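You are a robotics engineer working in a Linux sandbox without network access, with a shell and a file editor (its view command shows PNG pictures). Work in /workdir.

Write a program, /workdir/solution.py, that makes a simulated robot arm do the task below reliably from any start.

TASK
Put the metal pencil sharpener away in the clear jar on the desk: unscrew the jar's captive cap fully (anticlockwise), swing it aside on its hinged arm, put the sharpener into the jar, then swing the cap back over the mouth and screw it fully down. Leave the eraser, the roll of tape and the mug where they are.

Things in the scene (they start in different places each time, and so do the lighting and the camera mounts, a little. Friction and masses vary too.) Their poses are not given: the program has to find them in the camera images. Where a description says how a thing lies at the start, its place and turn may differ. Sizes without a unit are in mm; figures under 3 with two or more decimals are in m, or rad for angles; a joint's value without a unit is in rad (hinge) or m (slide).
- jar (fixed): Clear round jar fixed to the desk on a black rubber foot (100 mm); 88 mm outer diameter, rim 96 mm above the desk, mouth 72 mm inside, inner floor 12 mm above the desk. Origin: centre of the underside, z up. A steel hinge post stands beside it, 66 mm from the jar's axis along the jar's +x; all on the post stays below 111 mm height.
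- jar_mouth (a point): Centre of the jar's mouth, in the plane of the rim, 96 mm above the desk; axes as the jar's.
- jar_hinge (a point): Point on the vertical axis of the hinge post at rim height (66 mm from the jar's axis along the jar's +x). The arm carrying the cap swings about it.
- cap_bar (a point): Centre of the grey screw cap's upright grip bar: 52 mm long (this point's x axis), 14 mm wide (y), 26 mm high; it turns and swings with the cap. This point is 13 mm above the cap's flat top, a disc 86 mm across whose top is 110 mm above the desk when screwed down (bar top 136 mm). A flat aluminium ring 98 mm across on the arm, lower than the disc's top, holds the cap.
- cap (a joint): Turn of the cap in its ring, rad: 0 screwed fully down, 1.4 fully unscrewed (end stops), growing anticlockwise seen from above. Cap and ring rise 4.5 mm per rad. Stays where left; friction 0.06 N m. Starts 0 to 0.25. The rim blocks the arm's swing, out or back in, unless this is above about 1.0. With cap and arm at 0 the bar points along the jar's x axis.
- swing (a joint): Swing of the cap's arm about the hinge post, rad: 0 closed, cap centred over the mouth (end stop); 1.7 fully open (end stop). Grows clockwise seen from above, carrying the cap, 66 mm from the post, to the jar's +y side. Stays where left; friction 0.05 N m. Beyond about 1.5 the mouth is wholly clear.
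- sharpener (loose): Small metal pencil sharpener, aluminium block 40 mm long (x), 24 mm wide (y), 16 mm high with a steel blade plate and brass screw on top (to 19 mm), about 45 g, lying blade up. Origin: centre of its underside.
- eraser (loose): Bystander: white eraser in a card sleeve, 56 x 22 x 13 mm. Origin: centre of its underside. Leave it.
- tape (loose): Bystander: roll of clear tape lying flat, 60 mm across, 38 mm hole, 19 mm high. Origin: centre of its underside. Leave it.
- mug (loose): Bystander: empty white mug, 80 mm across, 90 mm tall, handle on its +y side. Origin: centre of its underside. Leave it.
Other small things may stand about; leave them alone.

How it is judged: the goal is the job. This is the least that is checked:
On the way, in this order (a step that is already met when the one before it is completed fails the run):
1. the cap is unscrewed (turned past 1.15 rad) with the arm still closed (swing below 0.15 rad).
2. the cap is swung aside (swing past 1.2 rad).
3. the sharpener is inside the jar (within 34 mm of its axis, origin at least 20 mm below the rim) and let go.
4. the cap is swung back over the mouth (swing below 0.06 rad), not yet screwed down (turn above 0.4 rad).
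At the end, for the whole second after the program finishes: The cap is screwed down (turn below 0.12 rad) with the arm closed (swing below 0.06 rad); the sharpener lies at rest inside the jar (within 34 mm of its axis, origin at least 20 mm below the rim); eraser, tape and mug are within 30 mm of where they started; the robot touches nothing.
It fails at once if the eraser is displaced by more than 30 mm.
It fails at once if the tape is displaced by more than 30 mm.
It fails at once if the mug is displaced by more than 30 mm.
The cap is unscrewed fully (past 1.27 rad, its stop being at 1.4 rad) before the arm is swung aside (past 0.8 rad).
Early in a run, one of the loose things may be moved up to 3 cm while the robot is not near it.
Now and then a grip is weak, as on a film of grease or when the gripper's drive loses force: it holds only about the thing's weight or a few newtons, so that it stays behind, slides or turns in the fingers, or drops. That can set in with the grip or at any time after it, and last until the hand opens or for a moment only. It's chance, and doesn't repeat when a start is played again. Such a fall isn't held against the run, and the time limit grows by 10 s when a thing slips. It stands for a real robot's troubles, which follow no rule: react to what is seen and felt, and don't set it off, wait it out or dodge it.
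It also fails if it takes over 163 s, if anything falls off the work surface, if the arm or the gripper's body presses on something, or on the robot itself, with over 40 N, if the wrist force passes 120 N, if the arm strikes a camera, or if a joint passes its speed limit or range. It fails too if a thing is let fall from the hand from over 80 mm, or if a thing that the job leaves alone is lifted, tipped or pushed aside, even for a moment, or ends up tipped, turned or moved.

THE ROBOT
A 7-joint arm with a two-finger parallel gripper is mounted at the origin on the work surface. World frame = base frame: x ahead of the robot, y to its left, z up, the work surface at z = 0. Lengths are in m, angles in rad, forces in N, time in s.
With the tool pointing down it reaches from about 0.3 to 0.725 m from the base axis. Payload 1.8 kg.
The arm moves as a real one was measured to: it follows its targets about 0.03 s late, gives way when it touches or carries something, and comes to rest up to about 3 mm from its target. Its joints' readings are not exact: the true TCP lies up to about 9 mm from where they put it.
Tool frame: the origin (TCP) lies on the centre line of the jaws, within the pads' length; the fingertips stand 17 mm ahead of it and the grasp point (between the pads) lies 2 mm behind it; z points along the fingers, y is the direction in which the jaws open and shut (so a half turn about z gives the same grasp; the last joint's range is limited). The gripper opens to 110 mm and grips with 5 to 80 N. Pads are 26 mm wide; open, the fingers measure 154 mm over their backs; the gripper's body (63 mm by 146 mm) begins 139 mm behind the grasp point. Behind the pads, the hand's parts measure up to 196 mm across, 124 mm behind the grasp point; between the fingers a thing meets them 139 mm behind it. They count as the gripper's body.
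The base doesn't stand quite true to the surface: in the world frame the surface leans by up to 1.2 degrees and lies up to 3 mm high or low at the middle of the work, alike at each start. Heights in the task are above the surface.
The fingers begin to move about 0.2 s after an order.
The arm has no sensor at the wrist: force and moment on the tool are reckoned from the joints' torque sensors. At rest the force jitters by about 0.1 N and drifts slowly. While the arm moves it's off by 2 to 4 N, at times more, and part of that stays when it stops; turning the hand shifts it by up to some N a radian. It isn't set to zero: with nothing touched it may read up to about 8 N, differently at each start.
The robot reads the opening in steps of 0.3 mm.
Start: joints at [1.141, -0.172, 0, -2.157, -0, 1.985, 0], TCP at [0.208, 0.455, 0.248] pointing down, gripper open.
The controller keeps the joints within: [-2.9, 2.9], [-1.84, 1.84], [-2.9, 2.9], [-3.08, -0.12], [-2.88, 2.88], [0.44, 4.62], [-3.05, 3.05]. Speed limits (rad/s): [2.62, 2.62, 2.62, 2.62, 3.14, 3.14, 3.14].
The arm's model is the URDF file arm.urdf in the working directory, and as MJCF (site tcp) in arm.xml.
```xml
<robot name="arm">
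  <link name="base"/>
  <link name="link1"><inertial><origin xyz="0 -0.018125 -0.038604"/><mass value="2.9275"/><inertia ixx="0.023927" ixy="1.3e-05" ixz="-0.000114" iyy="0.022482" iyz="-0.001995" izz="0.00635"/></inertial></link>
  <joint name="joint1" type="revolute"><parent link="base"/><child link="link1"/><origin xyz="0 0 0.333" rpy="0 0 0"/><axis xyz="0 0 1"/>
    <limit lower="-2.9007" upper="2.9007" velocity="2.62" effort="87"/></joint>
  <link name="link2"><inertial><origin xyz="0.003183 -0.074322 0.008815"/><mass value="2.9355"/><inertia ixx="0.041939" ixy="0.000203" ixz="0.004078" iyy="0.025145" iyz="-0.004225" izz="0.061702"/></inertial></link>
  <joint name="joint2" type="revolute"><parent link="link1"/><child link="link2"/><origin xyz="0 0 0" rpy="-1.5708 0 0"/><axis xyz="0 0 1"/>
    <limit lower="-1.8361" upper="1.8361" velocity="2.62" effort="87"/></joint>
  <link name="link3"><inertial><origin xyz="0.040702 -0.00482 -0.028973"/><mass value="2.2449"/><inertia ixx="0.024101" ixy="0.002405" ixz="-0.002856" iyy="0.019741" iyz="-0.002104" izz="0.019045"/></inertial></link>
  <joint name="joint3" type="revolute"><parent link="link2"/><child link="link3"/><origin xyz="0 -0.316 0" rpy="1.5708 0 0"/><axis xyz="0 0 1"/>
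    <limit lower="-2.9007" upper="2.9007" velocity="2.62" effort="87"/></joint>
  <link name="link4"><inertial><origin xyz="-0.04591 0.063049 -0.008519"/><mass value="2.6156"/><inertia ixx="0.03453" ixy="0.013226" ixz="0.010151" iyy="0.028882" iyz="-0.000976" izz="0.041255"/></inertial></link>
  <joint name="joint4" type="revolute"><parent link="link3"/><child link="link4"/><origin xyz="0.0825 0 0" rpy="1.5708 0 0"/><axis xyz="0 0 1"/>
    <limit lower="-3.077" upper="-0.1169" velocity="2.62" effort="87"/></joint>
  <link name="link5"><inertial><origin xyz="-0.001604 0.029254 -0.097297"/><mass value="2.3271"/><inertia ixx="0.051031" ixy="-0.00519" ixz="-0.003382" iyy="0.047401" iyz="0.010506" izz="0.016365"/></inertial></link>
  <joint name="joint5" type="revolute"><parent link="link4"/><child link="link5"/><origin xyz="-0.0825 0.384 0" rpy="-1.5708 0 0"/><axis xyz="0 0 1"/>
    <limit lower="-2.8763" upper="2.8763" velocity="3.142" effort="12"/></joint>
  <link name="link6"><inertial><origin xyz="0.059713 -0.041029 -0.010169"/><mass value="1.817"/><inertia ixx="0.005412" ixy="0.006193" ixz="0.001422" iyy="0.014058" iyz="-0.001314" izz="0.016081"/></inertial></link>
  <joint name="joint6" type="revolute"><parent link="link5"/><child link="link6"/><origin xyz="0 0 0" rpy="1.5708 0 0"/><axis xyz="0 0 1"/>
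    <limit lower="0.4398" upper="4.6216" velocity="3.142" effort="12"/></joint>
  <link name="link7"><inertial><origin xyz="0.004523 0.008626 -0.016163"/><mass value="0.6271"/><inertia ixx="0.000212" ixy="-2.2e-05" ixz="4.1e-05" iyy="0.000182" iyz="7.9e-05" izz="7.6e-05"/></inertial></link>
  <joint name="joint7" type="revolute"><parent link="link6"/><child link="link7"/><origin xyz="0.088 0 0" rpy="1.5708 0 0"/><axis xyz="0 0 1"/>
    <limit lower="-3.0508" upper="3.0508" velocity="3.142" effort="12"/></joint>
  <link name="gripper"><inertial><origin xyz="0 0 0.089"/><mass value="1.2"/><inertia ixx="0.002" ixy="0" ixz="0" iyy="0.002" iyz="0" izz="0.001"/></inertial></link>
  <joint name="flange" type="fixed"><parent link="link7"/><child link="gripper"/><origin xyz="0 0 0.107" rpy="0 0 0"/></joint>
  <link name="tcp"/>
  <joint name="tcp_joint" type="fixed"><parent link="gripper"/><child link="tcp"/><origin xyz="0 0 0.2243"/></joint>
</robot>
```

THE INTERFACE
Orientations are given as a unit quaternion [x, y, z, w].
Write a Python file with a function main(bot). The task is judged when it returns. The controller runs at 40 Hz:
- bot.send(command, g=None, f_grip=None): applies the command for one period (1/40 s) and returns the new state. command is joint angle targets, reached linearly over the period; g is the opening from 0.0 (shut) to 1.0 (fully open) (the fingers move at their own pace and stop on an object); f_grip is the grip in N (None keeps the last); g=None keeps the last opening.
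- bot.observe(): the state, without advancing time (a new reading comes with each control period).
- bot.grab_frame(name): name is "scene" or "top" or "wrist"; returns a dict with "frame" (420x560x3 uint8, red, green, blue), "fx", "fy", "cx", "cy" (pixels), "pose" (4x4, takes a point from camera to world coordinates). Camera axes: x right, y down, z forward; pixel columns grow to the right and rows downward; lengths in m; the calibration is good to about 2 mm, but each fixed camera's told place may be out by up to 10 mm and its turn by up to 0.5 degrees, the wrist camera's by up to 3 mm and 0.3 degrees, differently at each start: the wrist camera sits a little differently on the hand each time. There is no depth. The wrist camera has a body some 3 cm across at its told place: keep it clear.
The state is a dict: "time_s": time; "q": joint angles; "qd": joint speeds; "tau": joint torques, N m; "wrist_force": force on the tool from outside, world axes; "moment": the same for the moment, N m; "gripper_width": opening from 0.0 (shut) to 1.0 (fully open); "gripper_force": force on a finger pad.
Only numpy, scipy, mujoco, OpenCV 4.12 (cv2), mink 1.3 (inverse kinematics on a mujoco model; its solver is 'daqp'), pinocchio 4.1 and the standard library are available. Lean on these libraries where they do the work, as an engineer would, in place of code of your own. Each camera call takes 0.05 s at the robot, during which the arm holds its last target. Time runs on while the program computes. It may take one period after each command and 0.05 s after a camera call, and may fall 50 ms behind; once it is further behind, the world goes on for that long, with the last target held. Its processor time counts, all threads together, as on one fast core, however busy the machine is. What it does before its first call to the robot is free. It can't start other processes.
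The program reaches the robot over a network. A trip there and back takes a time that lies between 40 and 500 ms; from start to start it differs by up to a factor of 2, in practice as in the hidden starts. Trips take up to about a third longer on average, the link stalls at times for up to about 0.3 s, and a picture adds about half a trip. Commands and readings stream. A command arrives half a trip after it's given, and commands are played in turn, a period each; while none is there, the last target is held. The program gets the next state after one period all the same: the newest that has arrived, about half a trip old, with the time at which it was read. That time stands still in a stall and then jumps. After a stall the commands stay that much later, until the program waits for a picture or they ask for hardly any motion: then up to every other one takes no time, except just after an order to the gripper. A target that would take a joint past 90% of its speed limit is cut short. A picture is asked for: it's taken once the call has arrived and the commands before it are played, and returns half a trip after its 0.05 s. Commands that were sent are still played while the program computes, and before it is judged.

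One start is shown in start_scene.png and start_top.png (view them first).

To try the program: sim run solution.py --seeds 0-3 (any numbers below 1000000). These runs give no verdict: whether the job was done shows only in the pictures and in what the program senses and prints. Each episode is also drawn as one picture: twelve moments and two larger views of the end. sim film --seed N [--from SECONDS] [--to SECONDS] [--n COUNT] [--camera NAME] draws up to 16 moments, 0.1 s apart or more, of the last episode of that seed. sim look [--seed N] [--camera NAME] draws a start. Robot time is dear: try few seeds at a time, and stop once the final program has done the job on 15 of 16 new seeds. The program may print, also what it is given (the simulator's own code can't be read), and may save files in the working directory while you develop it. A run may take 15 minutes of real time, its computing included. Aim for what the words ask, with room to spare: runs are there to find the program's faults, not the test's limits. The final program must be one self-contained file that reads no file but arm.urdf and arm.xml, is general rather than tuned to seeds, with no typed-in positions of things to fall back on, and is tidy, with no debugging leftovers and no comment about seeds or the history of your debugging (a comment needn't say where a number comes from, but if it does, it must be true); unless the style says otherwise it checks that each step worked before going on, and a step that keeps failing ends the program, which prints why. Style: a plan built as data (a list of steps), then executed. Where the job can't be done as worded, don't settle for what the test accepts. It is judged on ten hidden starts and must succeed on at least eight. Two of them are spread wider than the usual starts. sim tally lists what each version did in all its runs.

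View /workdir/start_scene.png

View /workdir/start_top.png

```bash
cd /workdir; ls -la; cat arm.xml; sim --help; nproc; python -V
```

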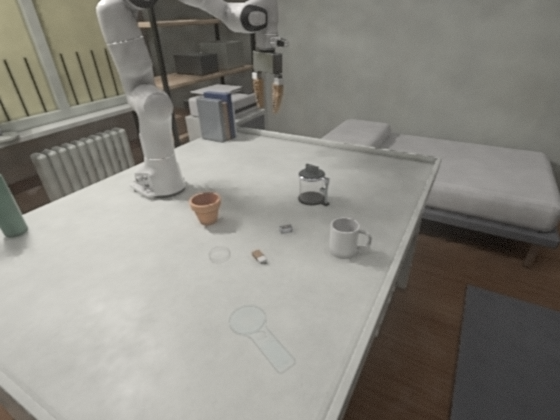

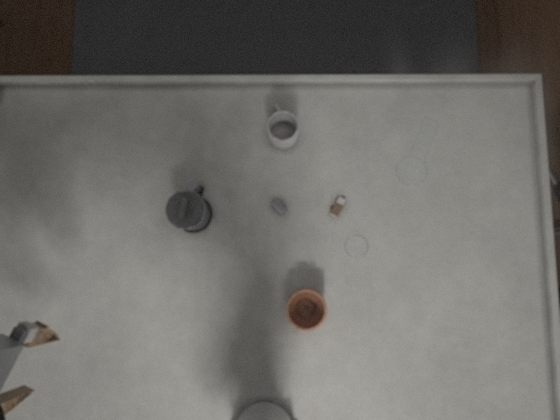

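```text
total 564
drwxr-xr-x  3 agent agent   4096 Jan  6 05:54 .
drwxr-xr-x 23 root  root    4096 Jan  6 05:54 ..
-rw-r--r--  1 agent agent   3548 Jan  1  1970 arm.urdf
-rw-r--r--  1 agent agent   2519 Jan  1  1970 arm.xml
drwxr-xr-x  2 agent agent   4096 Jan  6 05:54 pics
-rw-r--r--  1 agent agent 274768 Jan  1  1970 start_scene.png
-rw-r--r--  1 agent agent 276438 Jan  1  1970 start_top.png
<mujoco model="arm">
  <compiler angle="radian" eulerseq="XYZ"/>
  <worldbody>
    <body name="link1" pos="0 0 0.333" euler="0 0 0">
      <joint name="joint1" axis="0 0 1" range="-2.9007 2.9007" armature="0.123"/>
      <inertial pos="0 -0.018125 -0.038604" mass="2.9275" fullinertia="0.023927 0.022482 0.00635 1.3e-05 -0.000114 -0.001995"/>
      <body name="link2" pos="0 0 0" euler="-1.5708 0 0">
        <joint name="joint2" axis="0 0 1" range="-1.8361 1.8361" armature="0.0255"/>
        <inertial pos="0.003183 -0.074322 0.008815" mass="2.9355" fullinertia="0.041939 0.025145 0.061702 0.000203 0.004078 -0.004225"/>
        <body name="link3" pos="0 -0.316 0" euler="1.5708 0 0">
          <joint name="joint3" axis="0 0 1" range="-2.9007 2.9007" armature="0.111"/>
          <inertial pos="0.040702 -0.00482 -0.028973" mass="2.2449" fullinertia="0.024101 0.019741 0.019045 0.002405 -0.002856 -0.002104"/>
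          <body name="link4" pos="0.0825 0 0" euler="1.5708 0 0">
            <joint name="joint4" axis="0 0 1" range="-3.077 -0.1169" armature="0.152"/>
            <inertial pos="-0.04591 0.063049 -0.008519" mass="2.6156" fullinertia="0.03453 0.028882 0.041255 0.013226 0.010151 -0.000976"/>
            <body name="link5" pos="-0.0825 0.384 0" euler="-1.5708 0 0">
              <joint name="joint5" axis="0 0 1" range="-2.8763 2.8763" armature="0.0913"/>
              <inertial pos="-0.001604 0.029254 -0.097297" mass="2.3271" fullinertia="0.051031 0.047401 0.016365 -0.00519 -0.003382 0.010506"/>
              <body name="link6" pos="0 0 0" euler="1.5708 0 0">
                <joint name="joint6" axis="0 0 1" range="0.4398 4.6216" armature="0.111"/>
                <inertial pos="0.059713 -0.041029 -0.010169" mass="1.817" fullinertia="0.005412 0.014058 0.016081 0.006193 0.001422 -0.001314"/>
                <body name="link7" pos="0.088 0 0" euler="1.5708 0 0">
                  <joint name="joint7" axis="0 0 1" range="-3.0508 3.0508" armature="0.0353"/>
                  <inertial pos="0.004523 0.008626 -0.016163" mass="0.6271" fullinertia="0.000212 0.000182 7.6e-05 -2.2e-05 4.1e-05 7.9e-05"/>
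                  <body name="gripper" pos="0 0 0.107" euler="0 0 0">
                    <inertial pos="0 0 0.089" mass="1.2" diaginertia="0.002 0.002 0.001"/>
                    <site name="tcp" pos="0 0 0.2243"/>
                  </body>
                </body>
              </body>
            </body>
          </body>
        </body>
      </body>
    </body>
  </worldbody>
</mujoco>usage: sim [-h] {run,look,film,tally} ...

positional arguments:
  {run,look,film,tally}

options:
  -h, --help            show this help message and exit
4
Python 3.13.15
```

```bash
cd /workdir; for c in run look film tally; do sim $c --help; done; for s in 0 1 2 3 4 5; do sim look --seed $s; done; ls pics
```

```text
usage: sim run [-h] [--seeds SEEDS] [--film] program

positional arguments:
  program

options:
  -h, --help     show this help message and exit
  --seeds SEEDS
  --film
usage: sim look [-h] [--seed SEED] [--camera CAMERA]

options:
  -h, --help       show this help message and exit
  --seed SEED
  --camera CAMERA
usage: sim film [-h] [--seed SEED] [--from START] [--to STOP] [--n N]
                [--camera CAMERA]

options:
  -h, --help       show this help message and exit
  --seed SEED
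  --from START
  --to STOP
  --n N
  --camera CAMERA
usage: sim tally [-h] [program]

positional arguments:
  program

options:
  -h, --help  show this help message and exit
picture: /workdir/pics/look_1.png
picture: /workdir/pics/look_2.png
picture: /workdir/pics/look_3.png
picture: /workdir/pics/look_4.png
picture: /workdir/pics/look_5.png
picture: /workdir/pics/look_6.png
look_1.png
look_2.png
look_3.png
look_4.png
look_5.png
look_6.png
```

```bash
cd /workdir; python -c "
import cv2,numpy as np
ims=[cv2.imread(f'pics/look_{i}.png') for i in range(1,7)]
print([i.shape for i in ims])
cv2.imwrite('m.png',np.vstack([np.hstack(ims[:2]),np.hstack(ims[2:4]),np.hstack(ims[4:])]))"
```

View /workdir/m.png

```text
[(420, 560, 3), (420, 560, 3), (420, 560, 3), (420, 560, 3), (420, 560, 3), (420, 560, 3)]
```

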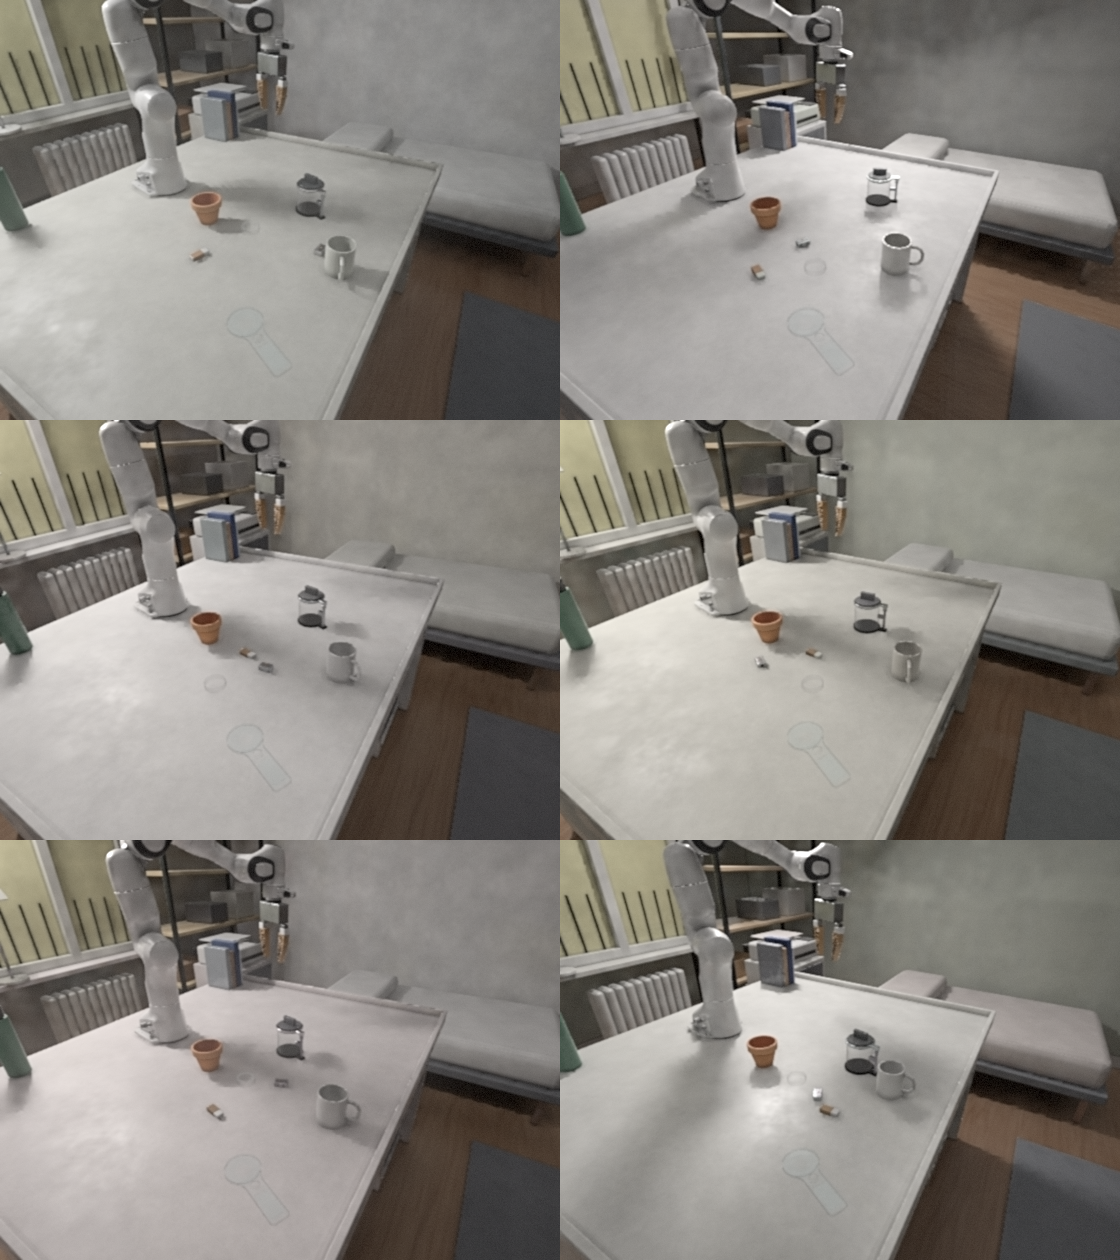

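```bash
cd /workdir; for s in 0 1 2 3 4 5 6 7 8 9 10 11; do sim look --seed $s --camera top; done; sim look --seed 0 --camera wrist;  python -c "
import cv2,numpy as np
ims=[cv2.imread(f'pics/look_{i}.png') for i in range(7,19)]
cv2.imwrite('m.png',np.vstack([np.hstack(ims[i:i+3]) for i in range(0,12,3)]))"
```

View /workdir/m.png

View /workdir/pics/look_19.png

```text
picture: /workdir/pics/look_7.png
picture: /workdir/pics/look_8.png
picture: /workdir/pics/look_9.png
picture: /workdir/pics/look_10.png
picture: /workdir/pics/look_11.png
picture: /workdir/pics/look_12.png
picture: /workdir/pics/look_13.png
picture: /workdir/pics/look_14.png
picture: /workdir/pics/look_15.png
picture: /workdir/pics/look_16.png
picture: /workdir/pics/look_17.png
picture: /workdir/pics/look_18.png
picture: /workdir/pics/look_19.png
```

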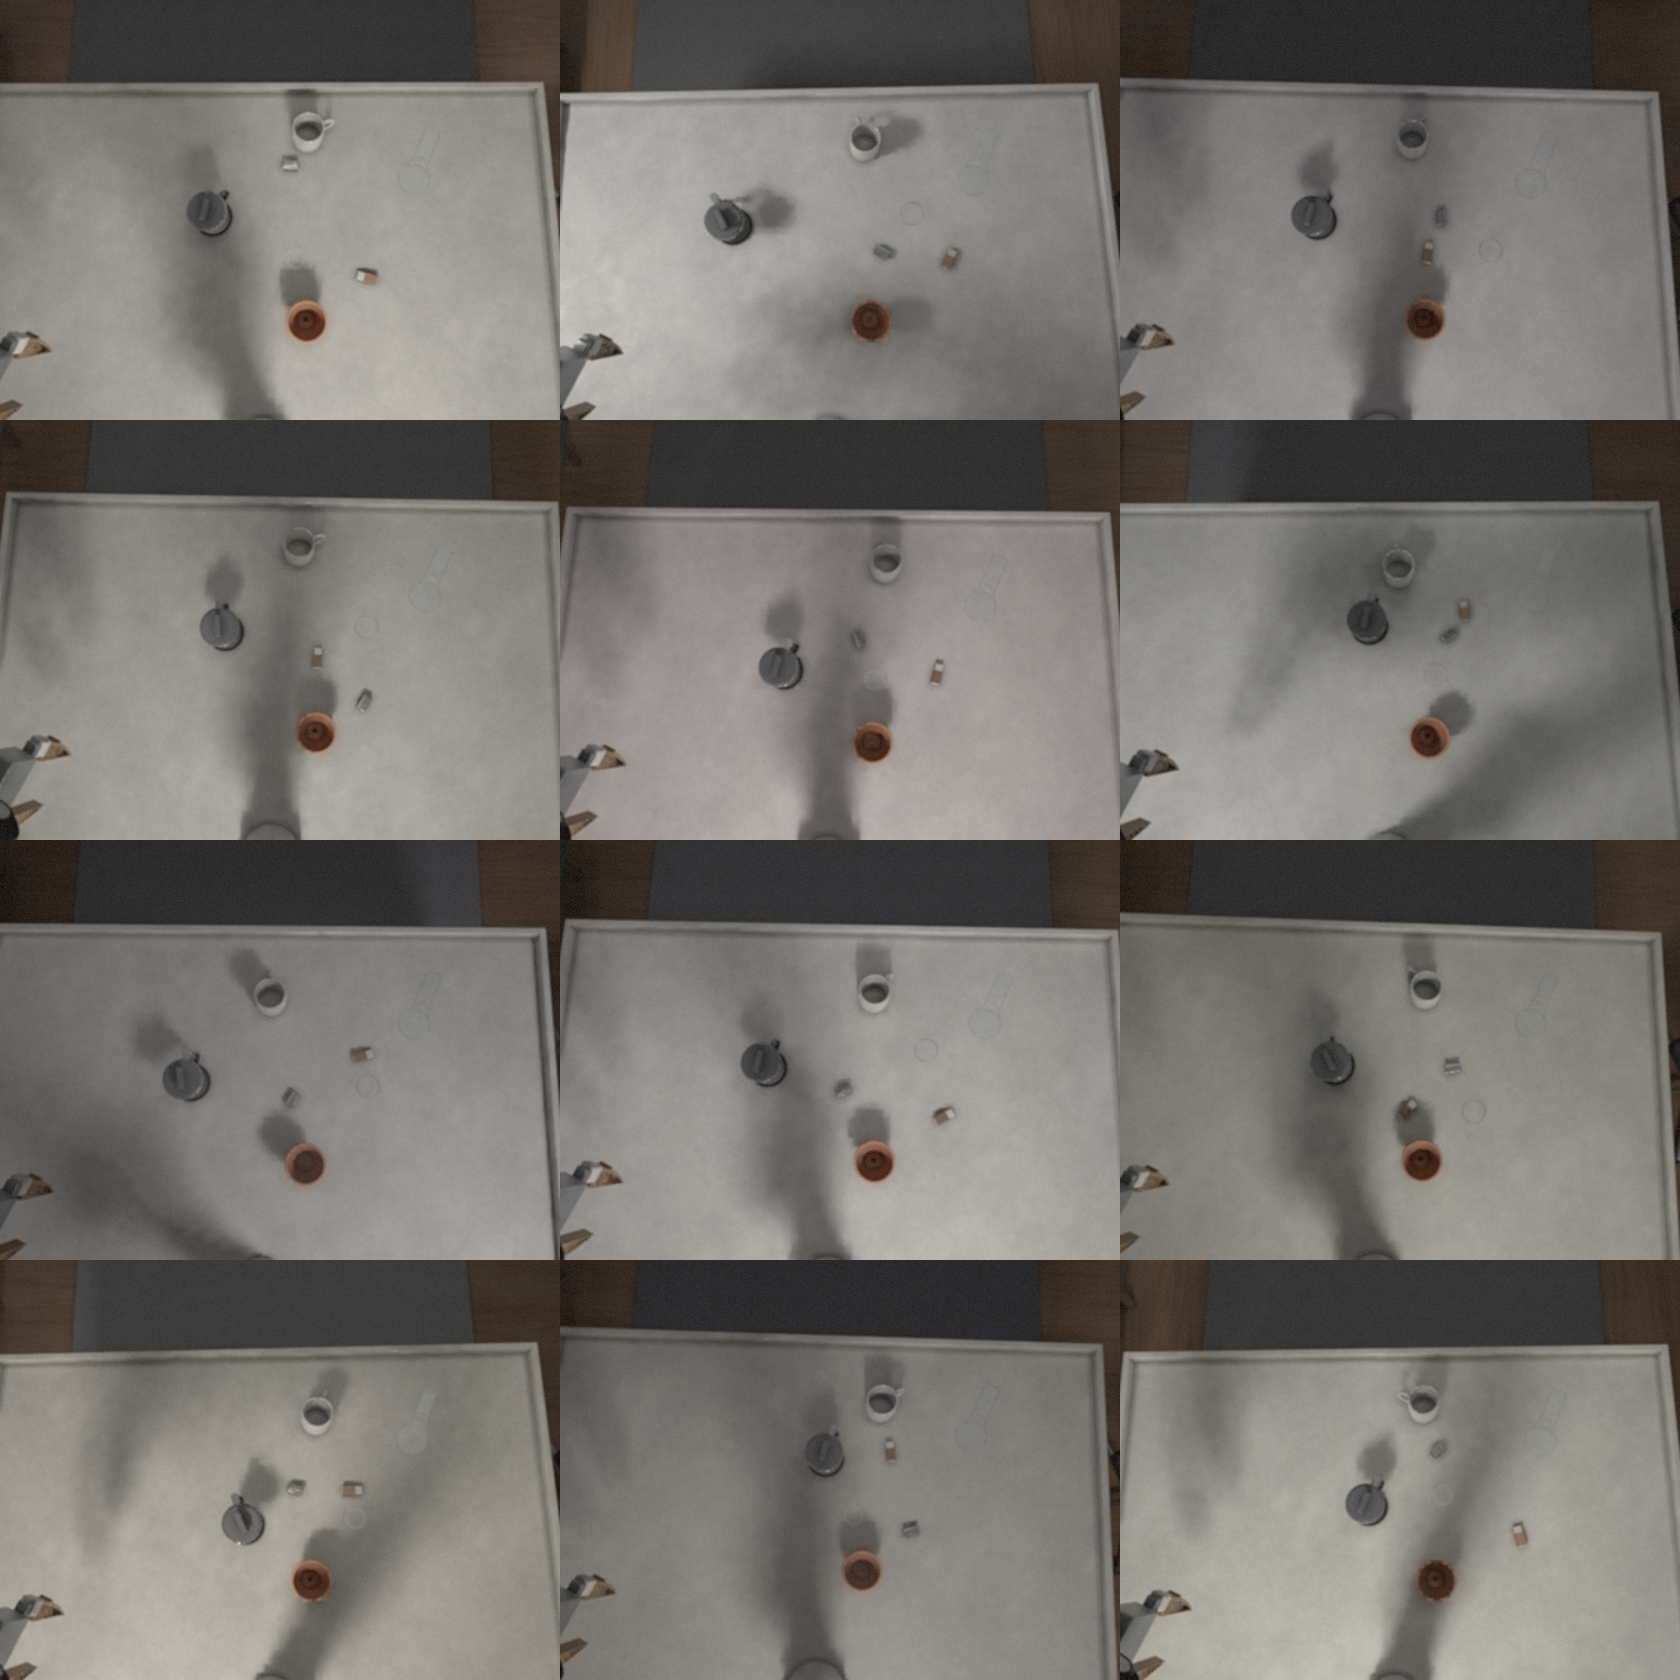

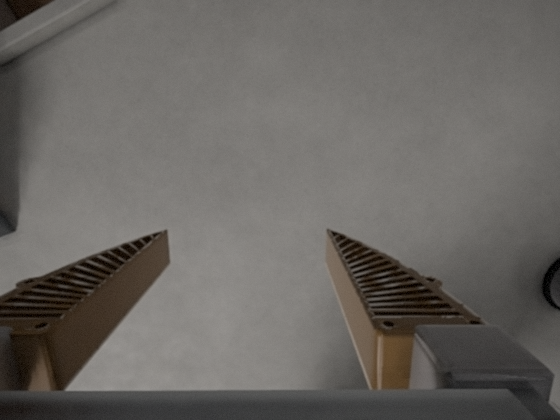

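```bash
cd /workdir; mkdir -p d; cat > p0.py <<'E'
import numpy as np, mujoco, pickle, time
np.set_printoptions(precision=4,suppress=True,linewidth=150)
def main(bot):
    m=mujoco.MjModel.from_xml_path('arm.xml'); d=mujoco.MjData(m)
    s=bot.observe(); print(s)
    d.qpos[:]=s['q']; mujoco.mj_kinematics(m,d)
    T=np.eye(4);T[:3,:3]=d.site_xmat[0].reshape(3,3);T[:3,3]=d.site_xpos[0]; print(T)
    out={}
    for n in ('scene','top','wrist'):
        f=bot.grab_frame(n); out[n]=f
        print(n,{k:v for k,v in f.items() if k!='frame'},bot.observe()['time_s'])
    print(np.linalg.inv(T)@f['pose'])
    pickle.dump(out,open('d/p0.pkl','wb'))
    q=np.array(s['q'])
    for i in range(60):
        s=bot.send(q+np.array([0,0,0,0,0,0,0.1*min(i/10,1)]),g=0.3)
        print(i,round(s['time_s'],3),round(s['q'][6],4),round(s['gripper_width'],3),np.array(s['wrist_force']),np.array(s['moment']))
    out['w2']=bot.grab_frame('wrist')
    pickle.dump(out,open('d/p0.pkl','wb'))
E
sim run p0.py --seeds 0
```

```text
seed 0: ran (6.38 s)
  peaks (forces smoothed over 0.04 s; joint_speed as a share of its limit): {'wrist_N': 0.18, 'joint_speed': 0.14}
  printed:
    {'time_s': 0.0, 'q': array([ 1.141 , -0.1728, -0.    , -2.1593, -0.    ,  1.9844,  0.    ]), 'qd': array([-0.0013, -0.0006, -0.0011, -0.0002,  0.0006,  0.002 ,  0.0003]), 'tau': array([  1.0412, -29.1436,   0.9365,  26.5571,   1.0449,   2.5492,  -0.2024]), 'wrist_force': array([ 1.9389,  1.9196, -3.1   ]), 'moment': array([ 0.2346, -0.4509, -0.1339]), 'gripper_force': 0.0, 'gripper_width': 1.000841628959276}
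    [[ 0.4167  0.909  -0.0009  0.2079]
     [ 0.909  -0.4167 -0.0019  0.4535]
     [-0.0021 -0.     -1.      0.2474]
     [ 0.      0.      0.      1.    ]]
    scene {'fx': 329.7133787951607, 'fy': 329.7133787951607, 'cx': 283.9661871154616, 'cy': 213.60352558904825, 'pose': array([[ 0.867 ,  0.2733, -0.4167,  0.9837],
           [ 0.4981, -0.448 ,  0.7424, -0.7988],
           [ 0.0162, -0.8512, -0.5245,  0.6237],
           [ 0.    ,  0.    ,  0.    ,  1.    ]])} 0.6083
    top {'fx': 472.3274225867004, 'fy': 472.3274225867004, 'cx': 291.0510502798341, 'cy': 206.10385399999677, 'pose': array([[-0.0102, -0.9826,  0.1857,  0.3681],
           [-0.9999,  0.0099, -0.0026, -0.0669],
           [ 0.0007, -0.1857, -0.9826,  1.223 ],
           [ 0.    ,  0.    ,  0.    ,  1.    ]])} 1.525
    wrist {'fx': 329.6258104186692, 'fy': 329.6258104186692, 'cx': 280.0416759082787, 'cy': 210.29038410572983, 'pose': array([[ 0.9089, -0.4059, -0.0956,  0.2626],
           [-0.417 , -0.8846, -0.2089,  0.5134],
           [ 0.0002,  0.2297, -0.9733,  0.4506],
           [ 0.    ,  0.    ,  0.    ,  1.    ]])} 2.3917
    [[-0.0003 -0.9737 -0.2277  0.0769]
     [ 1.     -0.0004  0.0001  0.0248]
     [-0.0002 -0.2277  0.9737 -0.2033]
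     [ 0.      0.      0.      1.    ]]
    0 2.417 -0.0 1.001 [ 1.9851  1.852  -3.3699] [ 0.2274 -0.4643 -0.1372]
    1 2.442 -0.0 1.001 [ 1.9599  1.9664 -3.167 ] [ 0.2434 -0.4642 -0.123 ]
    2 2.467 -0.0 1.001 [ 2.086   1.9727 -3.1679] [ 0.2429 -0.457  -0.1317]
    3 2.492 0.0 1.001 [ 2.0205  1.7981 -3.2317] [ 0.2418 -0.4746 -0.1275]
    4 2.517 -0.0 1.001 [ 2.0559  1.9198 -3.1486] [ 0.2347 -0.4507 -0.1361]
    5 2.525 -0.0 1.001 [ 1.999   1.8752 -3.1324] [ 0.2272 -0.4605 -0.1389]
    6 2.525 -0.0 1.001 [ 1.999   1.8752 -3.1324] [ 0.2272 -0.4605 -0.1389]
    7 2.525 -0.0 1.001 [ 1.999   1.8752 -3.1324] [ 0.2272 -0.4605 -0.1389]
    8 2.542 0.0 1.001 [ 1.9546  1.8857 -3.2377] [ 0.2291 -0.447  -0.1436]
    9 2.567 0.0 1.001 [ 2.0538  1.8444 -3.1527] [ 0.2337 -0.4738 -0.133 ]
    10 2.592 -0.0 1.001 [ 2.0455  1.966  -3.251 ] [ 0.2392 -0.4693 -0.1282]
    11 2.617 0.0 1.001 [ 2.0557  1.9482 -3.2126] [ 0.2272 -0.4619 -0.1242]
    12 2.642 -0.0 1.001 [ 2.0031  1.9915 -3.2857] [ 0.2303 -0.4679 -0.1211]
    13 2.667 -0.0 1.001 [ 1.9989  1.9239 -3.1724] [ 0.2416 -0.4746 -0.1293]
    14 2.692 0.0 1.001 [ 2.0808  1.9708 -3.2228] [ 0.2349 -0.4789 -0.1335]
    15 2.717 0.0 1.001 [ 2.0139  2.0741 -3.1885] [ 0.2333 -0.4641 -0.1383]
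    16 2.742 -0.0 1.001 [ 2.022   1.8607 -3.2435] [ 0.238  -0.4696 -0.1317]
    17 2.758 0.0 1.001 [ 2.0022  1.9635 -3.2139] [ 0.2424 -0.4625 -0.1242]
    18 2.758 0.0 1.001 [ 2.0022  1.9635 -3.2139] [ 0.2424 -0.4625 -0.1242]
    19 2.775 -0.0 1.001 [ 2.0323  1.7933 -3.285 ] [ 0.2316 -0.4694 -0.1316]
    20 2.8 0.0 1.001 [ 2.1367  1.9241 -3.1585] [ 0.2432 -0.47   -0.145 ]
    21 2.825 0.0 1.001 [ 2.0385  1.8904 -3.2224] [ 0.2337 -0.4695 -0.1344]
    22 2.85 -0.0 1.001 [ 1.9315  1.8867 -3.2319] [ 0.2403 -0.472  -0.144 ]
    23 2.875 0.0 1.001 [ 2.05    1.8845 -3.319 ] [ 0.2293 -0.4693 -0.129 ]
    24 2.9 -0.0 1.001 [ 2.1542  1.8528 -3.1801] [ 0.2354 -0.4719 -0.1438]
    25 2.925 0.0 1.001 [ 2.1661  1.8884 -3.2517] [ 0.2335 -0.4743 -0.1261]
    26 2.95 -0.0 1.001 [ 2.0072  1.9352 -3.2421] [ 0.2282 -0.4714 -0.1303]
    27 2.975 0.0 1.001 [ 1.9352  1.8089 -3.1568] [ 0.2381 -0.4709 -0.1405]
    28 3.133 0.0432 1.001 [ 2.8953  1.7554 -3.7809] [ 0.1847 -0.6401 -0.1633]
    29 3.158 0.0531 1.001 [ 2.8365  1.5393 -3.9346] [ 0.1528 -0.6327 -0.1567]
    30 3.183 0.063 0.994 [ 3.0345  1.5143 -3.63  ] [ 0.1564 -0.6409 -0.1431]
    31 3.208 0.0729 0.956 [ 2.9032  1.5211 -3.5863] [ 0.164  -0.6386 -0.1682]
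    32 3.217 0.0763 0.938 [ 3.0102  1.5947 -3.1421] [ 0.1831 -0.6314 -0.1578]
    33 3.233 0.083 0.895 [ 3.0766  1.451  -3.4641] [ 0.1678 -0.6342 -0.1669]
    34 3.258 0.0928 0.82 [ 3.164   1.7561 -3.0767] [ 0.1943 -0.646  -0.1783]
    35 3.283 0.0985 0.736 [ 2.8384  1.6999 -2.8068] [ 0.2262 -0.6051 -0.1914]
    36 3.308 0.0992 0.649 [ 2.9499  1.7534 -3.0801] [ 0.213  -0.6063 -0.1566]
    37 3.333 0.0992 0.558 [ 2.8932  1.7691 -2.9673] [ 0.2151 -0.5881 -0.1582]
    38 3.358 0.0993 0.464 [ 2.8559  1.7328 -2.9626] [ 0.1955 -0.6101 -0.1534]
    39 3.383 0.0993 0.398 [ 2.905   1.7376 -3.0809] [ 0.2076 -0.6021 -0.1645]
    40 3.408 0.0992 0.359 [ 2.803   1.6526 -2.989 ] [ 0.2174 -0.5898 -0.1632]
    41 3.433 0.0993 0.335 [ 2.9216  1.7461 -2.8962] [ 0.2073 -0.6127 -0.1605]
    42 3.475 0.0993 0.314 [ 2.9546  1.7201 -2.8716] [ 0.2135 -0.5945 -0.1636]
    43 3.5 0.0993 0.309 [ 2.918   1.8463 -2.872 ] [ 0.215  -0.5895 -0.1532]
    44 3.525 0.0992 0.305 [ 2.9562  1.7759 -2.9616] [ 0.2212 -0.5814 -0.1527]
    45 3.55 0.0993 0.302 [ 2.9026  1.7321 -2.827 ] [ 0.2181 -0.5899 -0.1557]
    46 3.575 0.0992 0.302 [ 2.7864  1.7818 -2.9236] [ 0.2243 -0.587  -0.1591]
    47 3.6 0.0992 0.3 [ 2.7439  1.8054 -2.9776] [ 0.2068 -0.5916 -0.1501]
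    48 3.625 0.0992 0.3 [ 2.8607  1.8133 -2.9777] [ 0.2177 -0.5886 -0.158 ]
    49 3.65 0.0992 0.3 [ 2.8446  1.8353 -2.8559] [ 0.2176 -0.5888 -0.157 ]
    50 3.675 0.0992 0.3 [ 2.8683  1.9386 -3.0107] [ 0.2031 -0.5878 -0.17  ]
    51 3.675 0.0992 0.3 [ 2.8683  1.9386 -3.0107] [ 0.2031 -0.5878 -0.17  ]
    52 3.675 0.0992 0.3 [ 2.8683  1.9386 -3.0107] [ 0.2031 -0.5878 -0.17  ]
    53 3.692 0.0993 0.3 [ 2.8745  1.7834 -3.0487] [ 0.2154 -0.5976 -0.1515]
    54 3.717 0.0992 0.3 [ 2.8087  1.9074 -2.9916] [ 0.2166 -0.5904 -0.1454]
    55 3.742 0.0992 0.3 [ 2.7257  1.6951 -2.8658] [ 0.2058 -0.5865 -0.1529]
    56 3.767 0.0992 0.3 [ 2.82    1.7979 -2.9989] [ 0.2132 -0.5889 -0.1595]
    57 3.792 0.0993 0.3 [ 2.8962  1.8058 -2.9109] [ 0.2196 -0.5933 -0.1586]
    58 3.817 0.0993 0.3 [ 2.9302  1.8716 -2.8992] [ 0.223  -0.5757 -0.1661]
    59 3.842 0.0993 0.3 [ 2.7703  1.6987 -3.0119] [ 0.2192 -0.5819 -0.1531]
seed 0 drawn, picture: /workdir/pics/film_1_0.png
1 run
```

```bash
cd /workdir; python -c "
import cv2,numpy as np,pickle
o=pickle.load(open('d/p0.pkl','rb'))
a=[cv2.resize(o[k]['frame'][150:420,:,::-1],None,fx=2,fy=2,interpolation=cv2.INTER_CUBIC) for k in ('wrist','w2')]
cv2.imwrite('m.png',np.vstack(a))
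ims=[cv2.resize(cv2.imread(f'pics/look_{i}.png')[100:320,170:420],None,fx=2.5,fy=2.5,interpolation=cv2.INTER_CUBIC) for i in range(7,16)]
cv2.imwrite('m2.png',np.vstack([np.hstack(ims[i:i+3]) for i in range(0,9,3)]))"
```

View /workdir/m.png

View /workdir/m2.png

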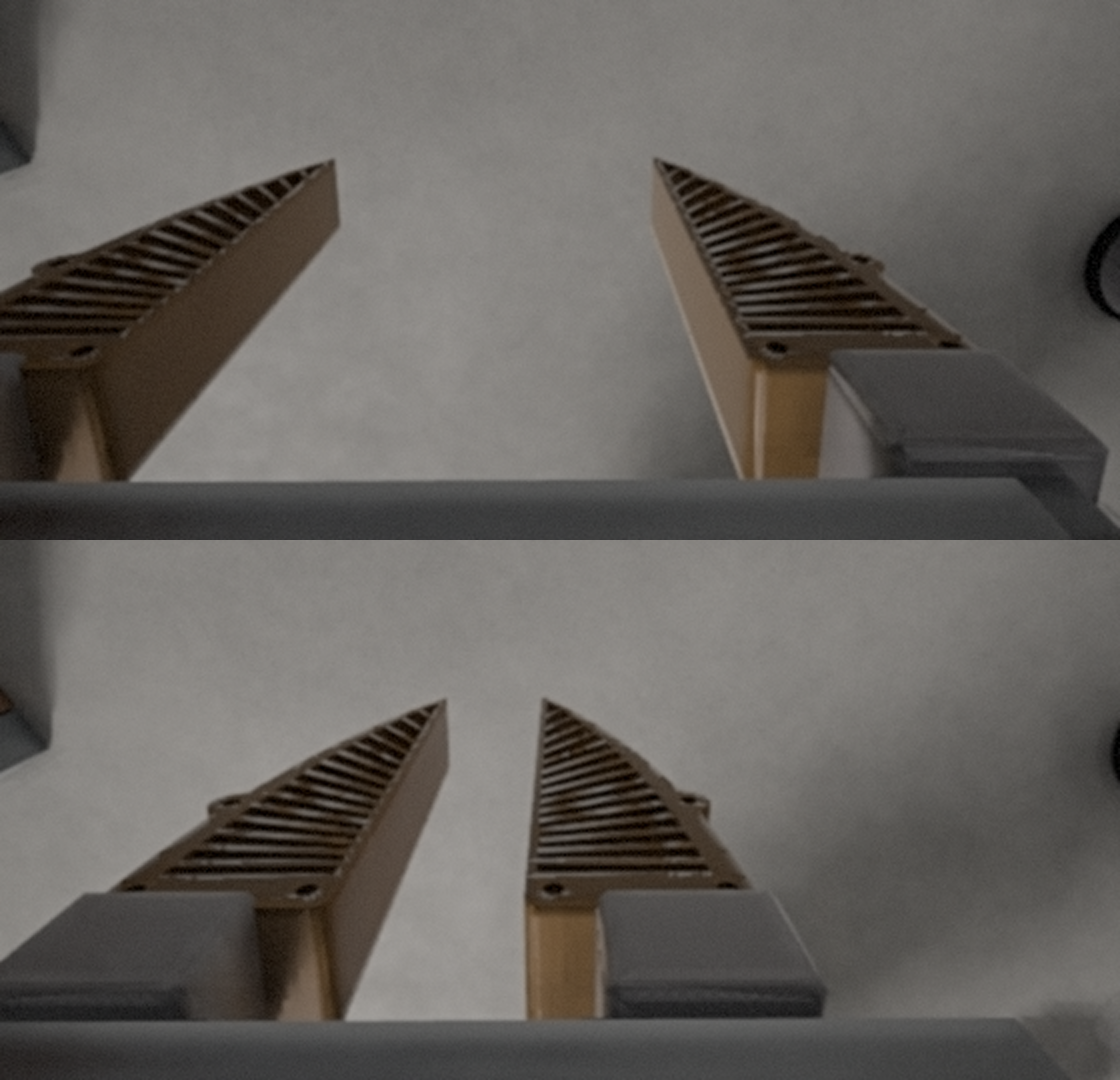

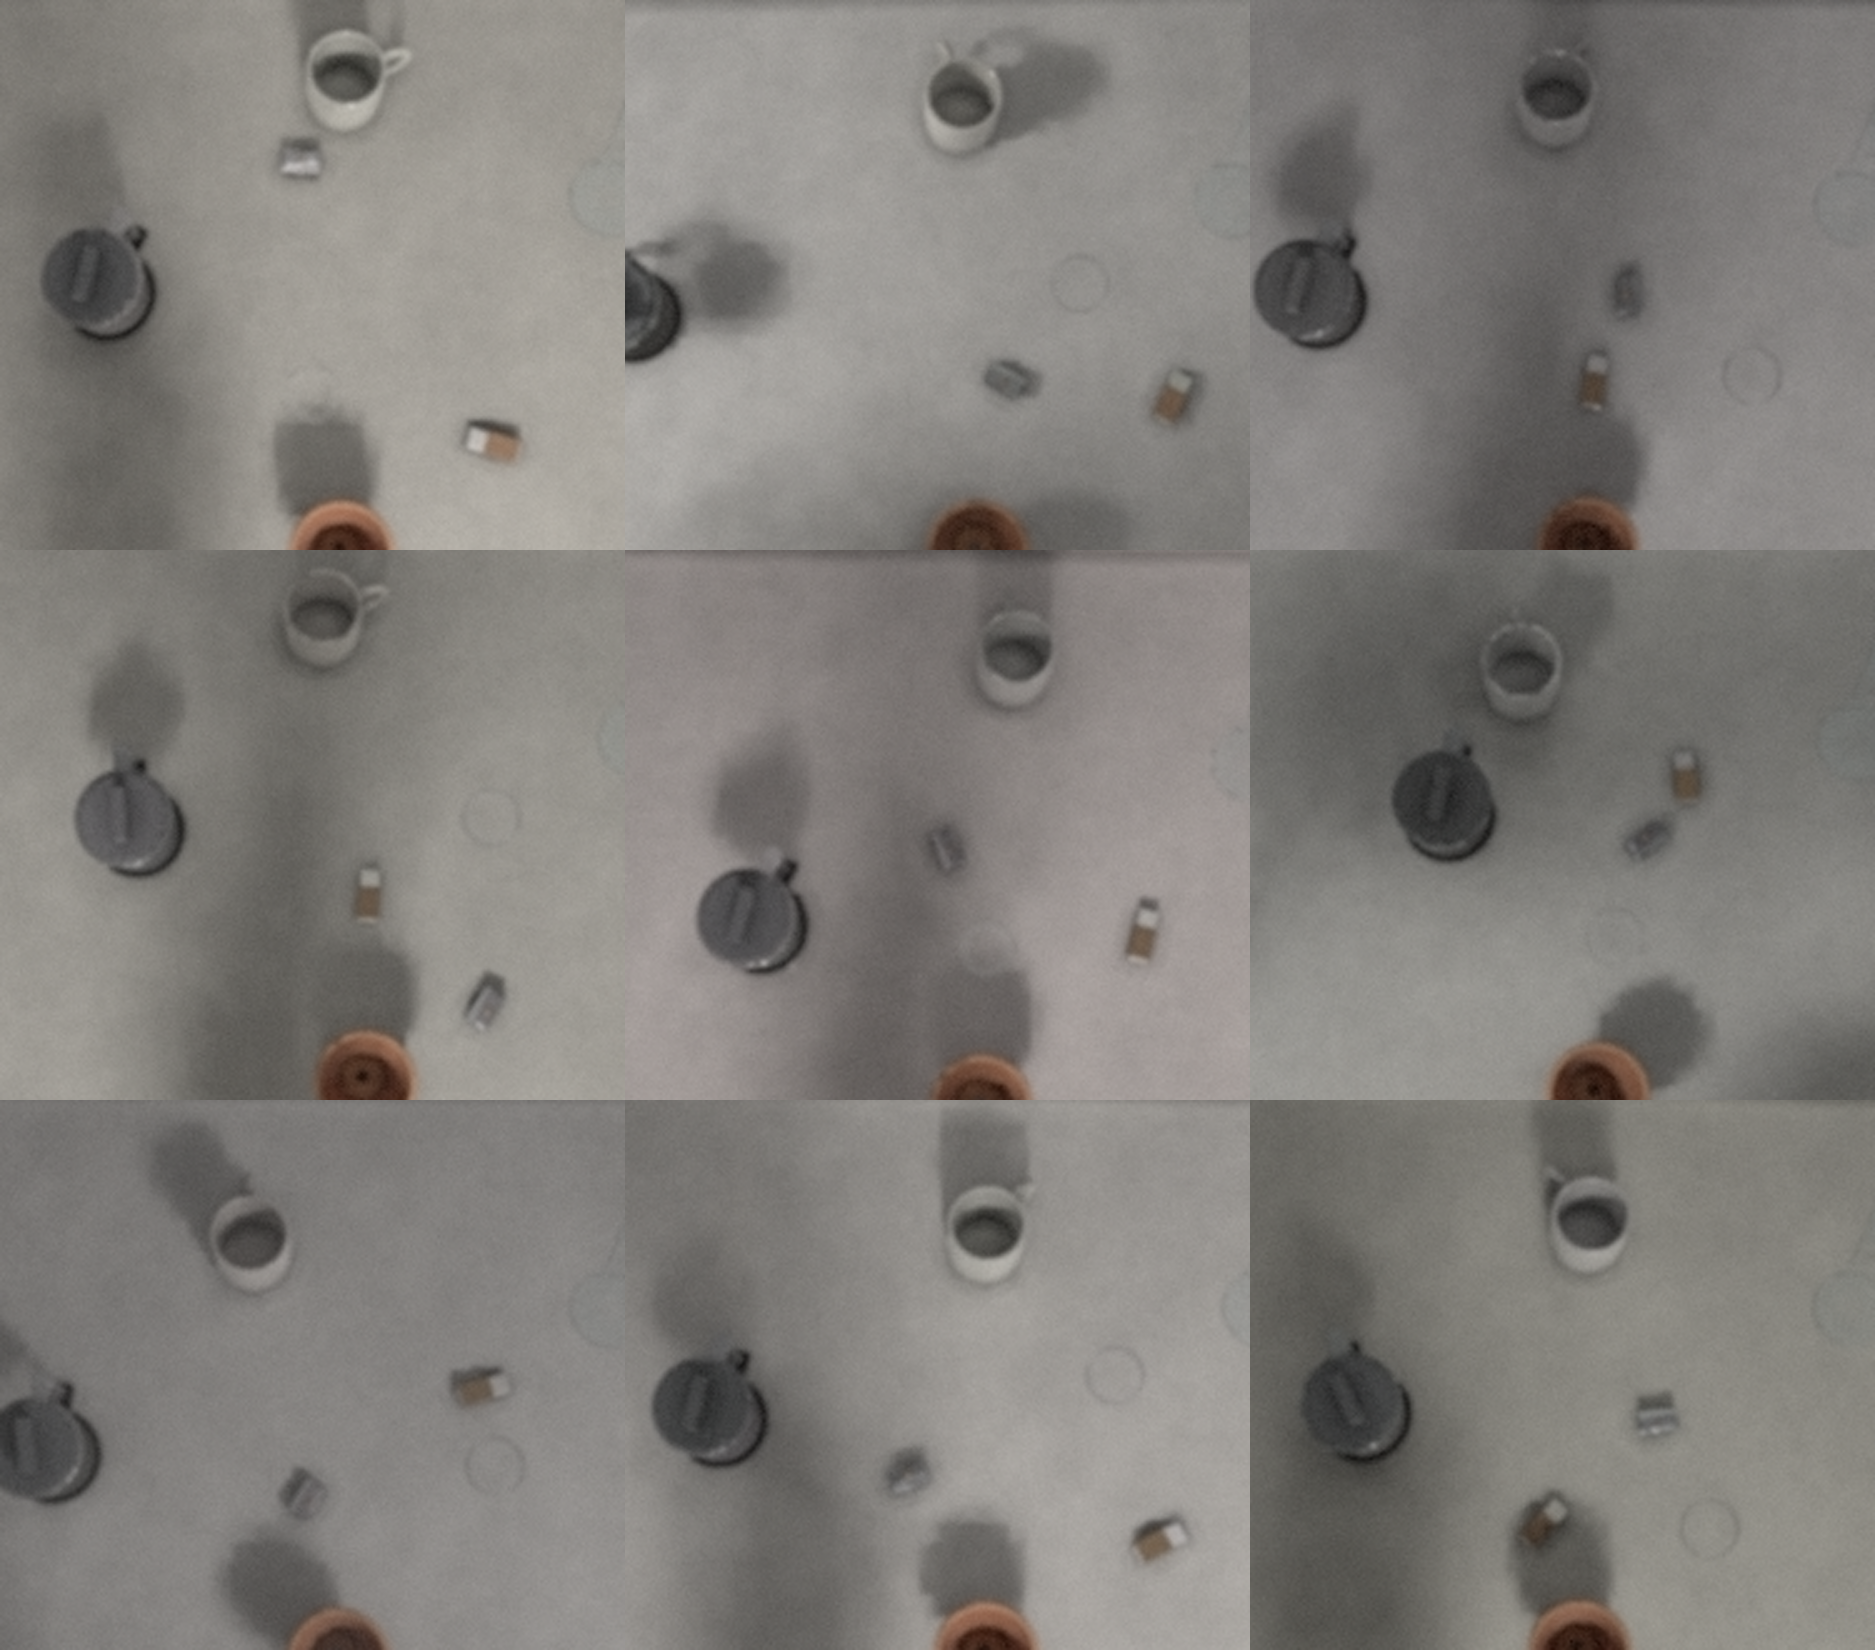

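```bash
cd /workdir; cat > lib0.py <<'E'
import numpy as np, cv2, mujoco, mink
from scipy import ndimage
np.set_printoptions(precision=4,suppress=True,linewidth=150)
DT=0.025
def project(f,P):
    T=f['pose']; c=(np.asarray(P)-T[:3,3])@T[:3,:3]
    return np.stack([f['fx']*c[...,0]/c[...,2]+f['cx'],f['fy']*c[...,1]/c[...,2]+f['cy']],-1)
def backproject(f,uv,z):
    T=f['pose']; d=T[:3,:3]@np.array([(uv[0]-f['cx'])/f['fx'],(uv[1]-f['cy'])/f['fy'],1]); return T[:3,3]+d*(z-T[2,3])/d[2]
def plan_view(f,z,res=0.002):
    X,Y=np.meshgrid(np.arange(0.15,0.85,res),np.arange(-0.55,0.55,res),indexing='ij')
    uv=project(f,np.stack([X,Y,X*0+z],-1)).astype(np.float32)
    return cv2.remap(f['frame'].astype(np.float32),uv[...,0],uv[...,1],cv2.INTER_LINEAR,borderMode=cv2.BORDER_REPLICATE),X,Y
def ring_contrast(g,r0,r1,r2,res=0.002,n=8):
    k=int(r2/res)+1; x,y=np.mgrid[-k:k+1,-k:k+1]*res; r=np.hypot(x,y); a=(np.arctan2(y,x)/(2*np.pi)*n).round()%n
    F=lambda m: cv2.filter2D(g,-1,(m/m.sum()).astype(np.float32))
    return np.array([F((r>r1)&(r<r2)&(a==i)) for i in range(n)])-F(r<r0)
def peaks(s,X,Y,n,k):
    m=(s==ndimage.maximum_filter(s,k))&(np.hypot(X,Y)>0.28)&(np.hypot(X,Y)<0.76)
    i=np.argsort(-s[m])[:n]; return np.c_[X[m][i],Y[m][i],s[m][i]]
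def jar_c(f):
    im,X,Y=plan_view(f,0.11); L=np.log(im+5); g=L.mean(2)
    c=np.sort(ring_contrast(g,0.04,0.055,0.07),0)[:5].mean(0)
    red=cv2.GaussianBlur(L[...,0]-L[...,2],(0,0),8); red-=np.median(red)
    return peaks(c-2*np.abs(red),X,Y,3,25)
def sh_c(f):
    im,X,Y=plan_view(f,0.012); L=np.log(im+5); g=L.mean(2)
    c=np.sort(ring_contrast(g,0.016,0.028,0.036),0)[:5].mean(0)
    red=cv2.GaussianBlur(L[...,0]-L[...,2],(0,0),6); red-=np.median(red)
    return peaks(c-2*np.maximum(red,0),X,Y,4,25)
class Arm:
    def __init__(s,bot):
        s.bot=bot; s.m=mujoco.MjModel.from_xml_path('arm.xml'); s.cfg=mink.Configuration(s.m); s.d=mujoco.MjData(s.m)
        s.task=mink.FrameTask('tcp','site',1.0,0.5); s.post=mink.PostureTask(s.m,cost=[1e-4,1e-4,0.02,1e-4,1e-4,1e-4,1e-4]); s.post.set_target(np.array([0,0,0,-2,0,2,0.]))
        s.s=bot.observe(); s.q=np.array(s.s['q']); s.cfg.update(s.q); T=s.fk(s.q); s.p=np.r_[T[:3,3],np.arctan2(T[1,0],T[0,0])]; s.log=[]
    def fk(s,q):
        s.d.qpos[:]=q; mujoco.mj_kinematics(s.m,s.d); T=np.eye(4);T[:3,:3]=s.d.site_xmat[0].reshape(3,3);T[:3,3]=s.d.site_xpos[0]; return T
    def go(s,p,**k):
        c,n=np.cos(p[3]),np.sin(p[3]); T=np.array([[c,n,0,p[0]],[n,-c,0,p[1]],[0,0,-1,p[2]],[0,0,0,1]])
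        s.task.set_target(mink.SE3.from_matrix(T))
        for _ in range(2): s.cfg.integrate_inplace(mink.solve_ik(s.cfg,[s.task,s.post],1.0,'daqp',1e-8),1.0)
        s.p=np.array(p,float); s.q=s.cfg.q; s.s=s.bot.send(s.q,**k); s.log.append((s.p,s.s))
    def move(s,p,v=0.25,w=1.2):
        a=s.p; p=np.array(p,float); T=max(0.4,1.6*np.linalg.norm((p-a)[:3])/v,1.6*abs(p[3]-a[3])/w); n=int(T/DT)
        for i in range(1,n+1):
            u=i/n; s.go(a+(p-a)*u*u*(3-2*u))
    def hold(s,t,**k):
        for _ in range(int(t/DT)): s.go(s.p,**k)
    def look(s,name='wrist'):
        s.hold(0.25); f=s.bot.grab_frame(name); s.hold(0.1); f['s']=s.s; f['T']=s.fk(s.s['q']); f['p']=s.p; return f
E
cat > t0.py <<'E'
from lib0 import *; import pickle
f=pickle.load(open('d/p0.pkl','rb'))['top']
for i in range(7,19):
    f['frame']=cv2.imread(f'pics/look_{i}.png')[...,::-1]
    print(i-7,jar_c(f).round(2).tolist(),sh_c(f).round(2).tolist())
E
python t0.py
```

```text
0 [[0.4, -0.08, 0.22], [0.58, 0.14, 0.14], [0.69, 0.16, 0.07]] [[0.73, -0.07, 0.22], [0.25, 0.55, 0.17], [0.63, 0.1, 0.15], [0.52, 0.13, 0.14]]
1 [[0.53, 0.21, 0.43], [0.26, 0.52, 0.29], [0.74, -0.12, 0.22]] [[0.57, 0.25, 0.37], [0.24, 0.52, 0.3], [0.48, -0.15, 0.29], [0.51, 0.22, 0.27]]
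2 [[0.56, 0.16, 0.36], [0.68, 0.16, 0.17], [0.57, -0.13, 0.06]] [[0.57, -0.14, 0.25], [0.55, 0.14, 0.22], [0.62, 0.15, 0.2], [0.26, 0.55, 0.2]]
3 [[0.28, 0.55, 0.24], [0.58, 0.09, 0.16], [0.7, 0.09, 0.14]] [[0.41, -0.26, 0.33], [0.65, 0.11, 0.23], [0.59, 0.06, 0.22], [0.6, 0.11, 0.08]]
4 [[0.49, 0.09, 0.3], [0.28, 0.53, 0.28], [0.6, 0.09, 0.17]] [[0.53, 0.12, 0.21], [0.54, 0.07, 0.2], [0.49, 0.06, 0.18], [0.57, -0.09, 0.16]]
5 [[0.59, 0.03, 0.44], [0.27, 0.53, 0.29], [0.38, -0.17, 0.19]] [[0.25, 0.54, 0.34], [0.57, -0.17, 0.3], [0.59, 0.0, 0.11], [0.62, 0.03, 0.11]]
6 [[0.5, 0.18, 0.25], [0.72, -0.01, 0.22], [0.38, -0.04, 0.21]] [[0.47, -0.07, 0.27], [0.75, -0.03, 0.25], [0.53, 0.24, 0.21], [0.57, 0.18, 0.16]]
7 [[0.54, 0.13, 0.29], [0.73, -0.13, 0.29], [0.4, -0.11, 0.17]] [[0.49, -0.04, 0.31], [0.42, -0.29, 0.21], [0.6, 0.13, 0.16], [0.55, 0.11, 0.14]]
8 [[0.74, -0.1, 0.28], [0.4, -0.07, 0.27], [0.53, 0.12, 0.09]] [[0.55, -0.17, 0.24], [0.5, 0.13, 0.16], [0.25, 0.55, 0.14], [0.61, 0.14, 0.09]]
9 [[0.25, 0.53, 0.34], [0.45, 0.04, 0.31], [0.72, -0.14, 0.2]] [[0.55, -0.09, 0.33], [0.75, -0.13, 0.33], [0.47, 0.05, 0.28], [0.43, 0.01, 0.06]]
10 [[0.61, 0.0, 0.16], [0.43, -0.09, 0.1], [0.44, -0.21, 0.08]] [[0.44, -0.22, 0.31], [0.59, 0.02, 0.1], [0.29, 0.55, 0.1], [0.67, 0.01, 0.09]]
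11 [[0.49, 0.03, 0.38], [0.27, 0.55, 0.31], [0.75, -0.11, 0.24]] [[0.64, -0.14, 0.19], [0.54, 0.05, 0.17], [0.48, 0.01, 0.15], [0.65, 0.0, 0.05]]
```

```bash
cd /workdir; sed -i 's/c-2\*np.abs(red)/c-2*np.maximum(red,0)/; s/ring_contrast(g,0.04,0.055,0.07),0)\[:5\]/ring_contrast(g,0.04,0.062,0.076),0)[1:]/' lib0.py; python t0.py
```

```text
0 [[0.57, 0.13, 0.44], [0.4, -0.09, 0.35], [0.68, 0.15, 0.13]] [[0.73, -0.07, 0.22], [0.25, 0.55, 0.17], [0.63, 0.1, 0.15], [0.52, 0.13, 0.14]]
1 [[0.54, 0.22, 0.71], [0.26, 0.53, 0.5], [0.75, -0.11, 0.33]] [[0.57, 0.25, 0.37], [0.24, 0.52, 0.3], [0.48, -0.15, 0.29], [0.51, 0.22, 0.27]]
2 [[0.56, 0.16, 0.56], [0.67, 0.16, 0.26], [0.41, -0.11, 0.16]] [[0.57, -0.14, 0.25], [0.55, 0.14, 0.22], [0.62, 0.15, 0.2], [0.26, 0.55, 0.2]]
3 [[0.58, 0.09, 0.41], [0.3, 0.54, 0.4], [0.69, 0.1, 0.25]] [[0.41, -0.26, 0.33], [0.65, 0.11, 0.23], [0.59, 0.06, 0.22], [0.6, 0.11, 0.08]]
4 [[0.49, 0.09, 0.54], [0.28, 0.53, 0.37], [0.6, 0.1, 0.25]] [[0.53, 0.12, 0.21], [0.54, 0.07, 0.2], [0.49, 0.06, 0.18], [0.57, -0.09, 0.16]]
5 [[0.58, 0.03, 0.64], [0.27, 0.53, 0.51], [0.38, -0.17, 0.34]] [[0.25, 0.54, 0.34], [0.57, -0.17, 0.3], [0.59, 0.0, 0.11], [0.62, 0.03, 0.11]]
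6 [[0.51, 0.18, 0.44], [0.37, -0.04, 0.32], [0.72, -0.01, 0.31]] [[0.47, -0.07, 0.27], [0.75, -0.03, 0.25], [0.53, 0.24, 0.21], [0.57, 0.18, 0.16]]
7 [[0.54, 0.14, 0.58], [0.73, -0.13, 0.38], [0.39, -0.11, 0.34]] [[0.49, -0.04, 0.31], [0.42, -0.29, 0.21], [0.6, 0.13, 0.16], [0.55, 0.11, 0.14]]
8 [[0.74, -0.1, 0.42], [0.55, 0.12, 0.41], [0.4, -0.08, 0.39]] [[0.55, -0.17, 0.24], [0.5, 0.13, 0.16], [0.25, 0.55, 0.14], [0.61, 0.14, 0.09]]
9 [[0.44, 0.03, 0.53], [0.26, 0.53, 0.47], [0.72, -0.14, 0.34]] [[0.55, -0.09, 0.33], [0.75, -0.13, 0.33], [0.47, 0.05, 0.28], [0.43, 0.01, 0.06]]
10 [[0.61, -0.01, 0.37], [0.42, -0.09, 0.25], [0.73, 0.0, 0.15]] [[0.44, -0.22, 0.31], [0.59, 0.02, 0.1], [0.29, 0.55, 0.1], [0.67, 0.01, 0.09]]
11 [[0.49, 0.03, 0.61], [0.26, 0.54, 0.48], [0.75, -0.1, 0.35]] [[0.64, -0.14, 0.19], [0.54, 0.05, 0.17], [0.48, 0.01, 0.15], [0.65, 0.0, 0.05]]
```

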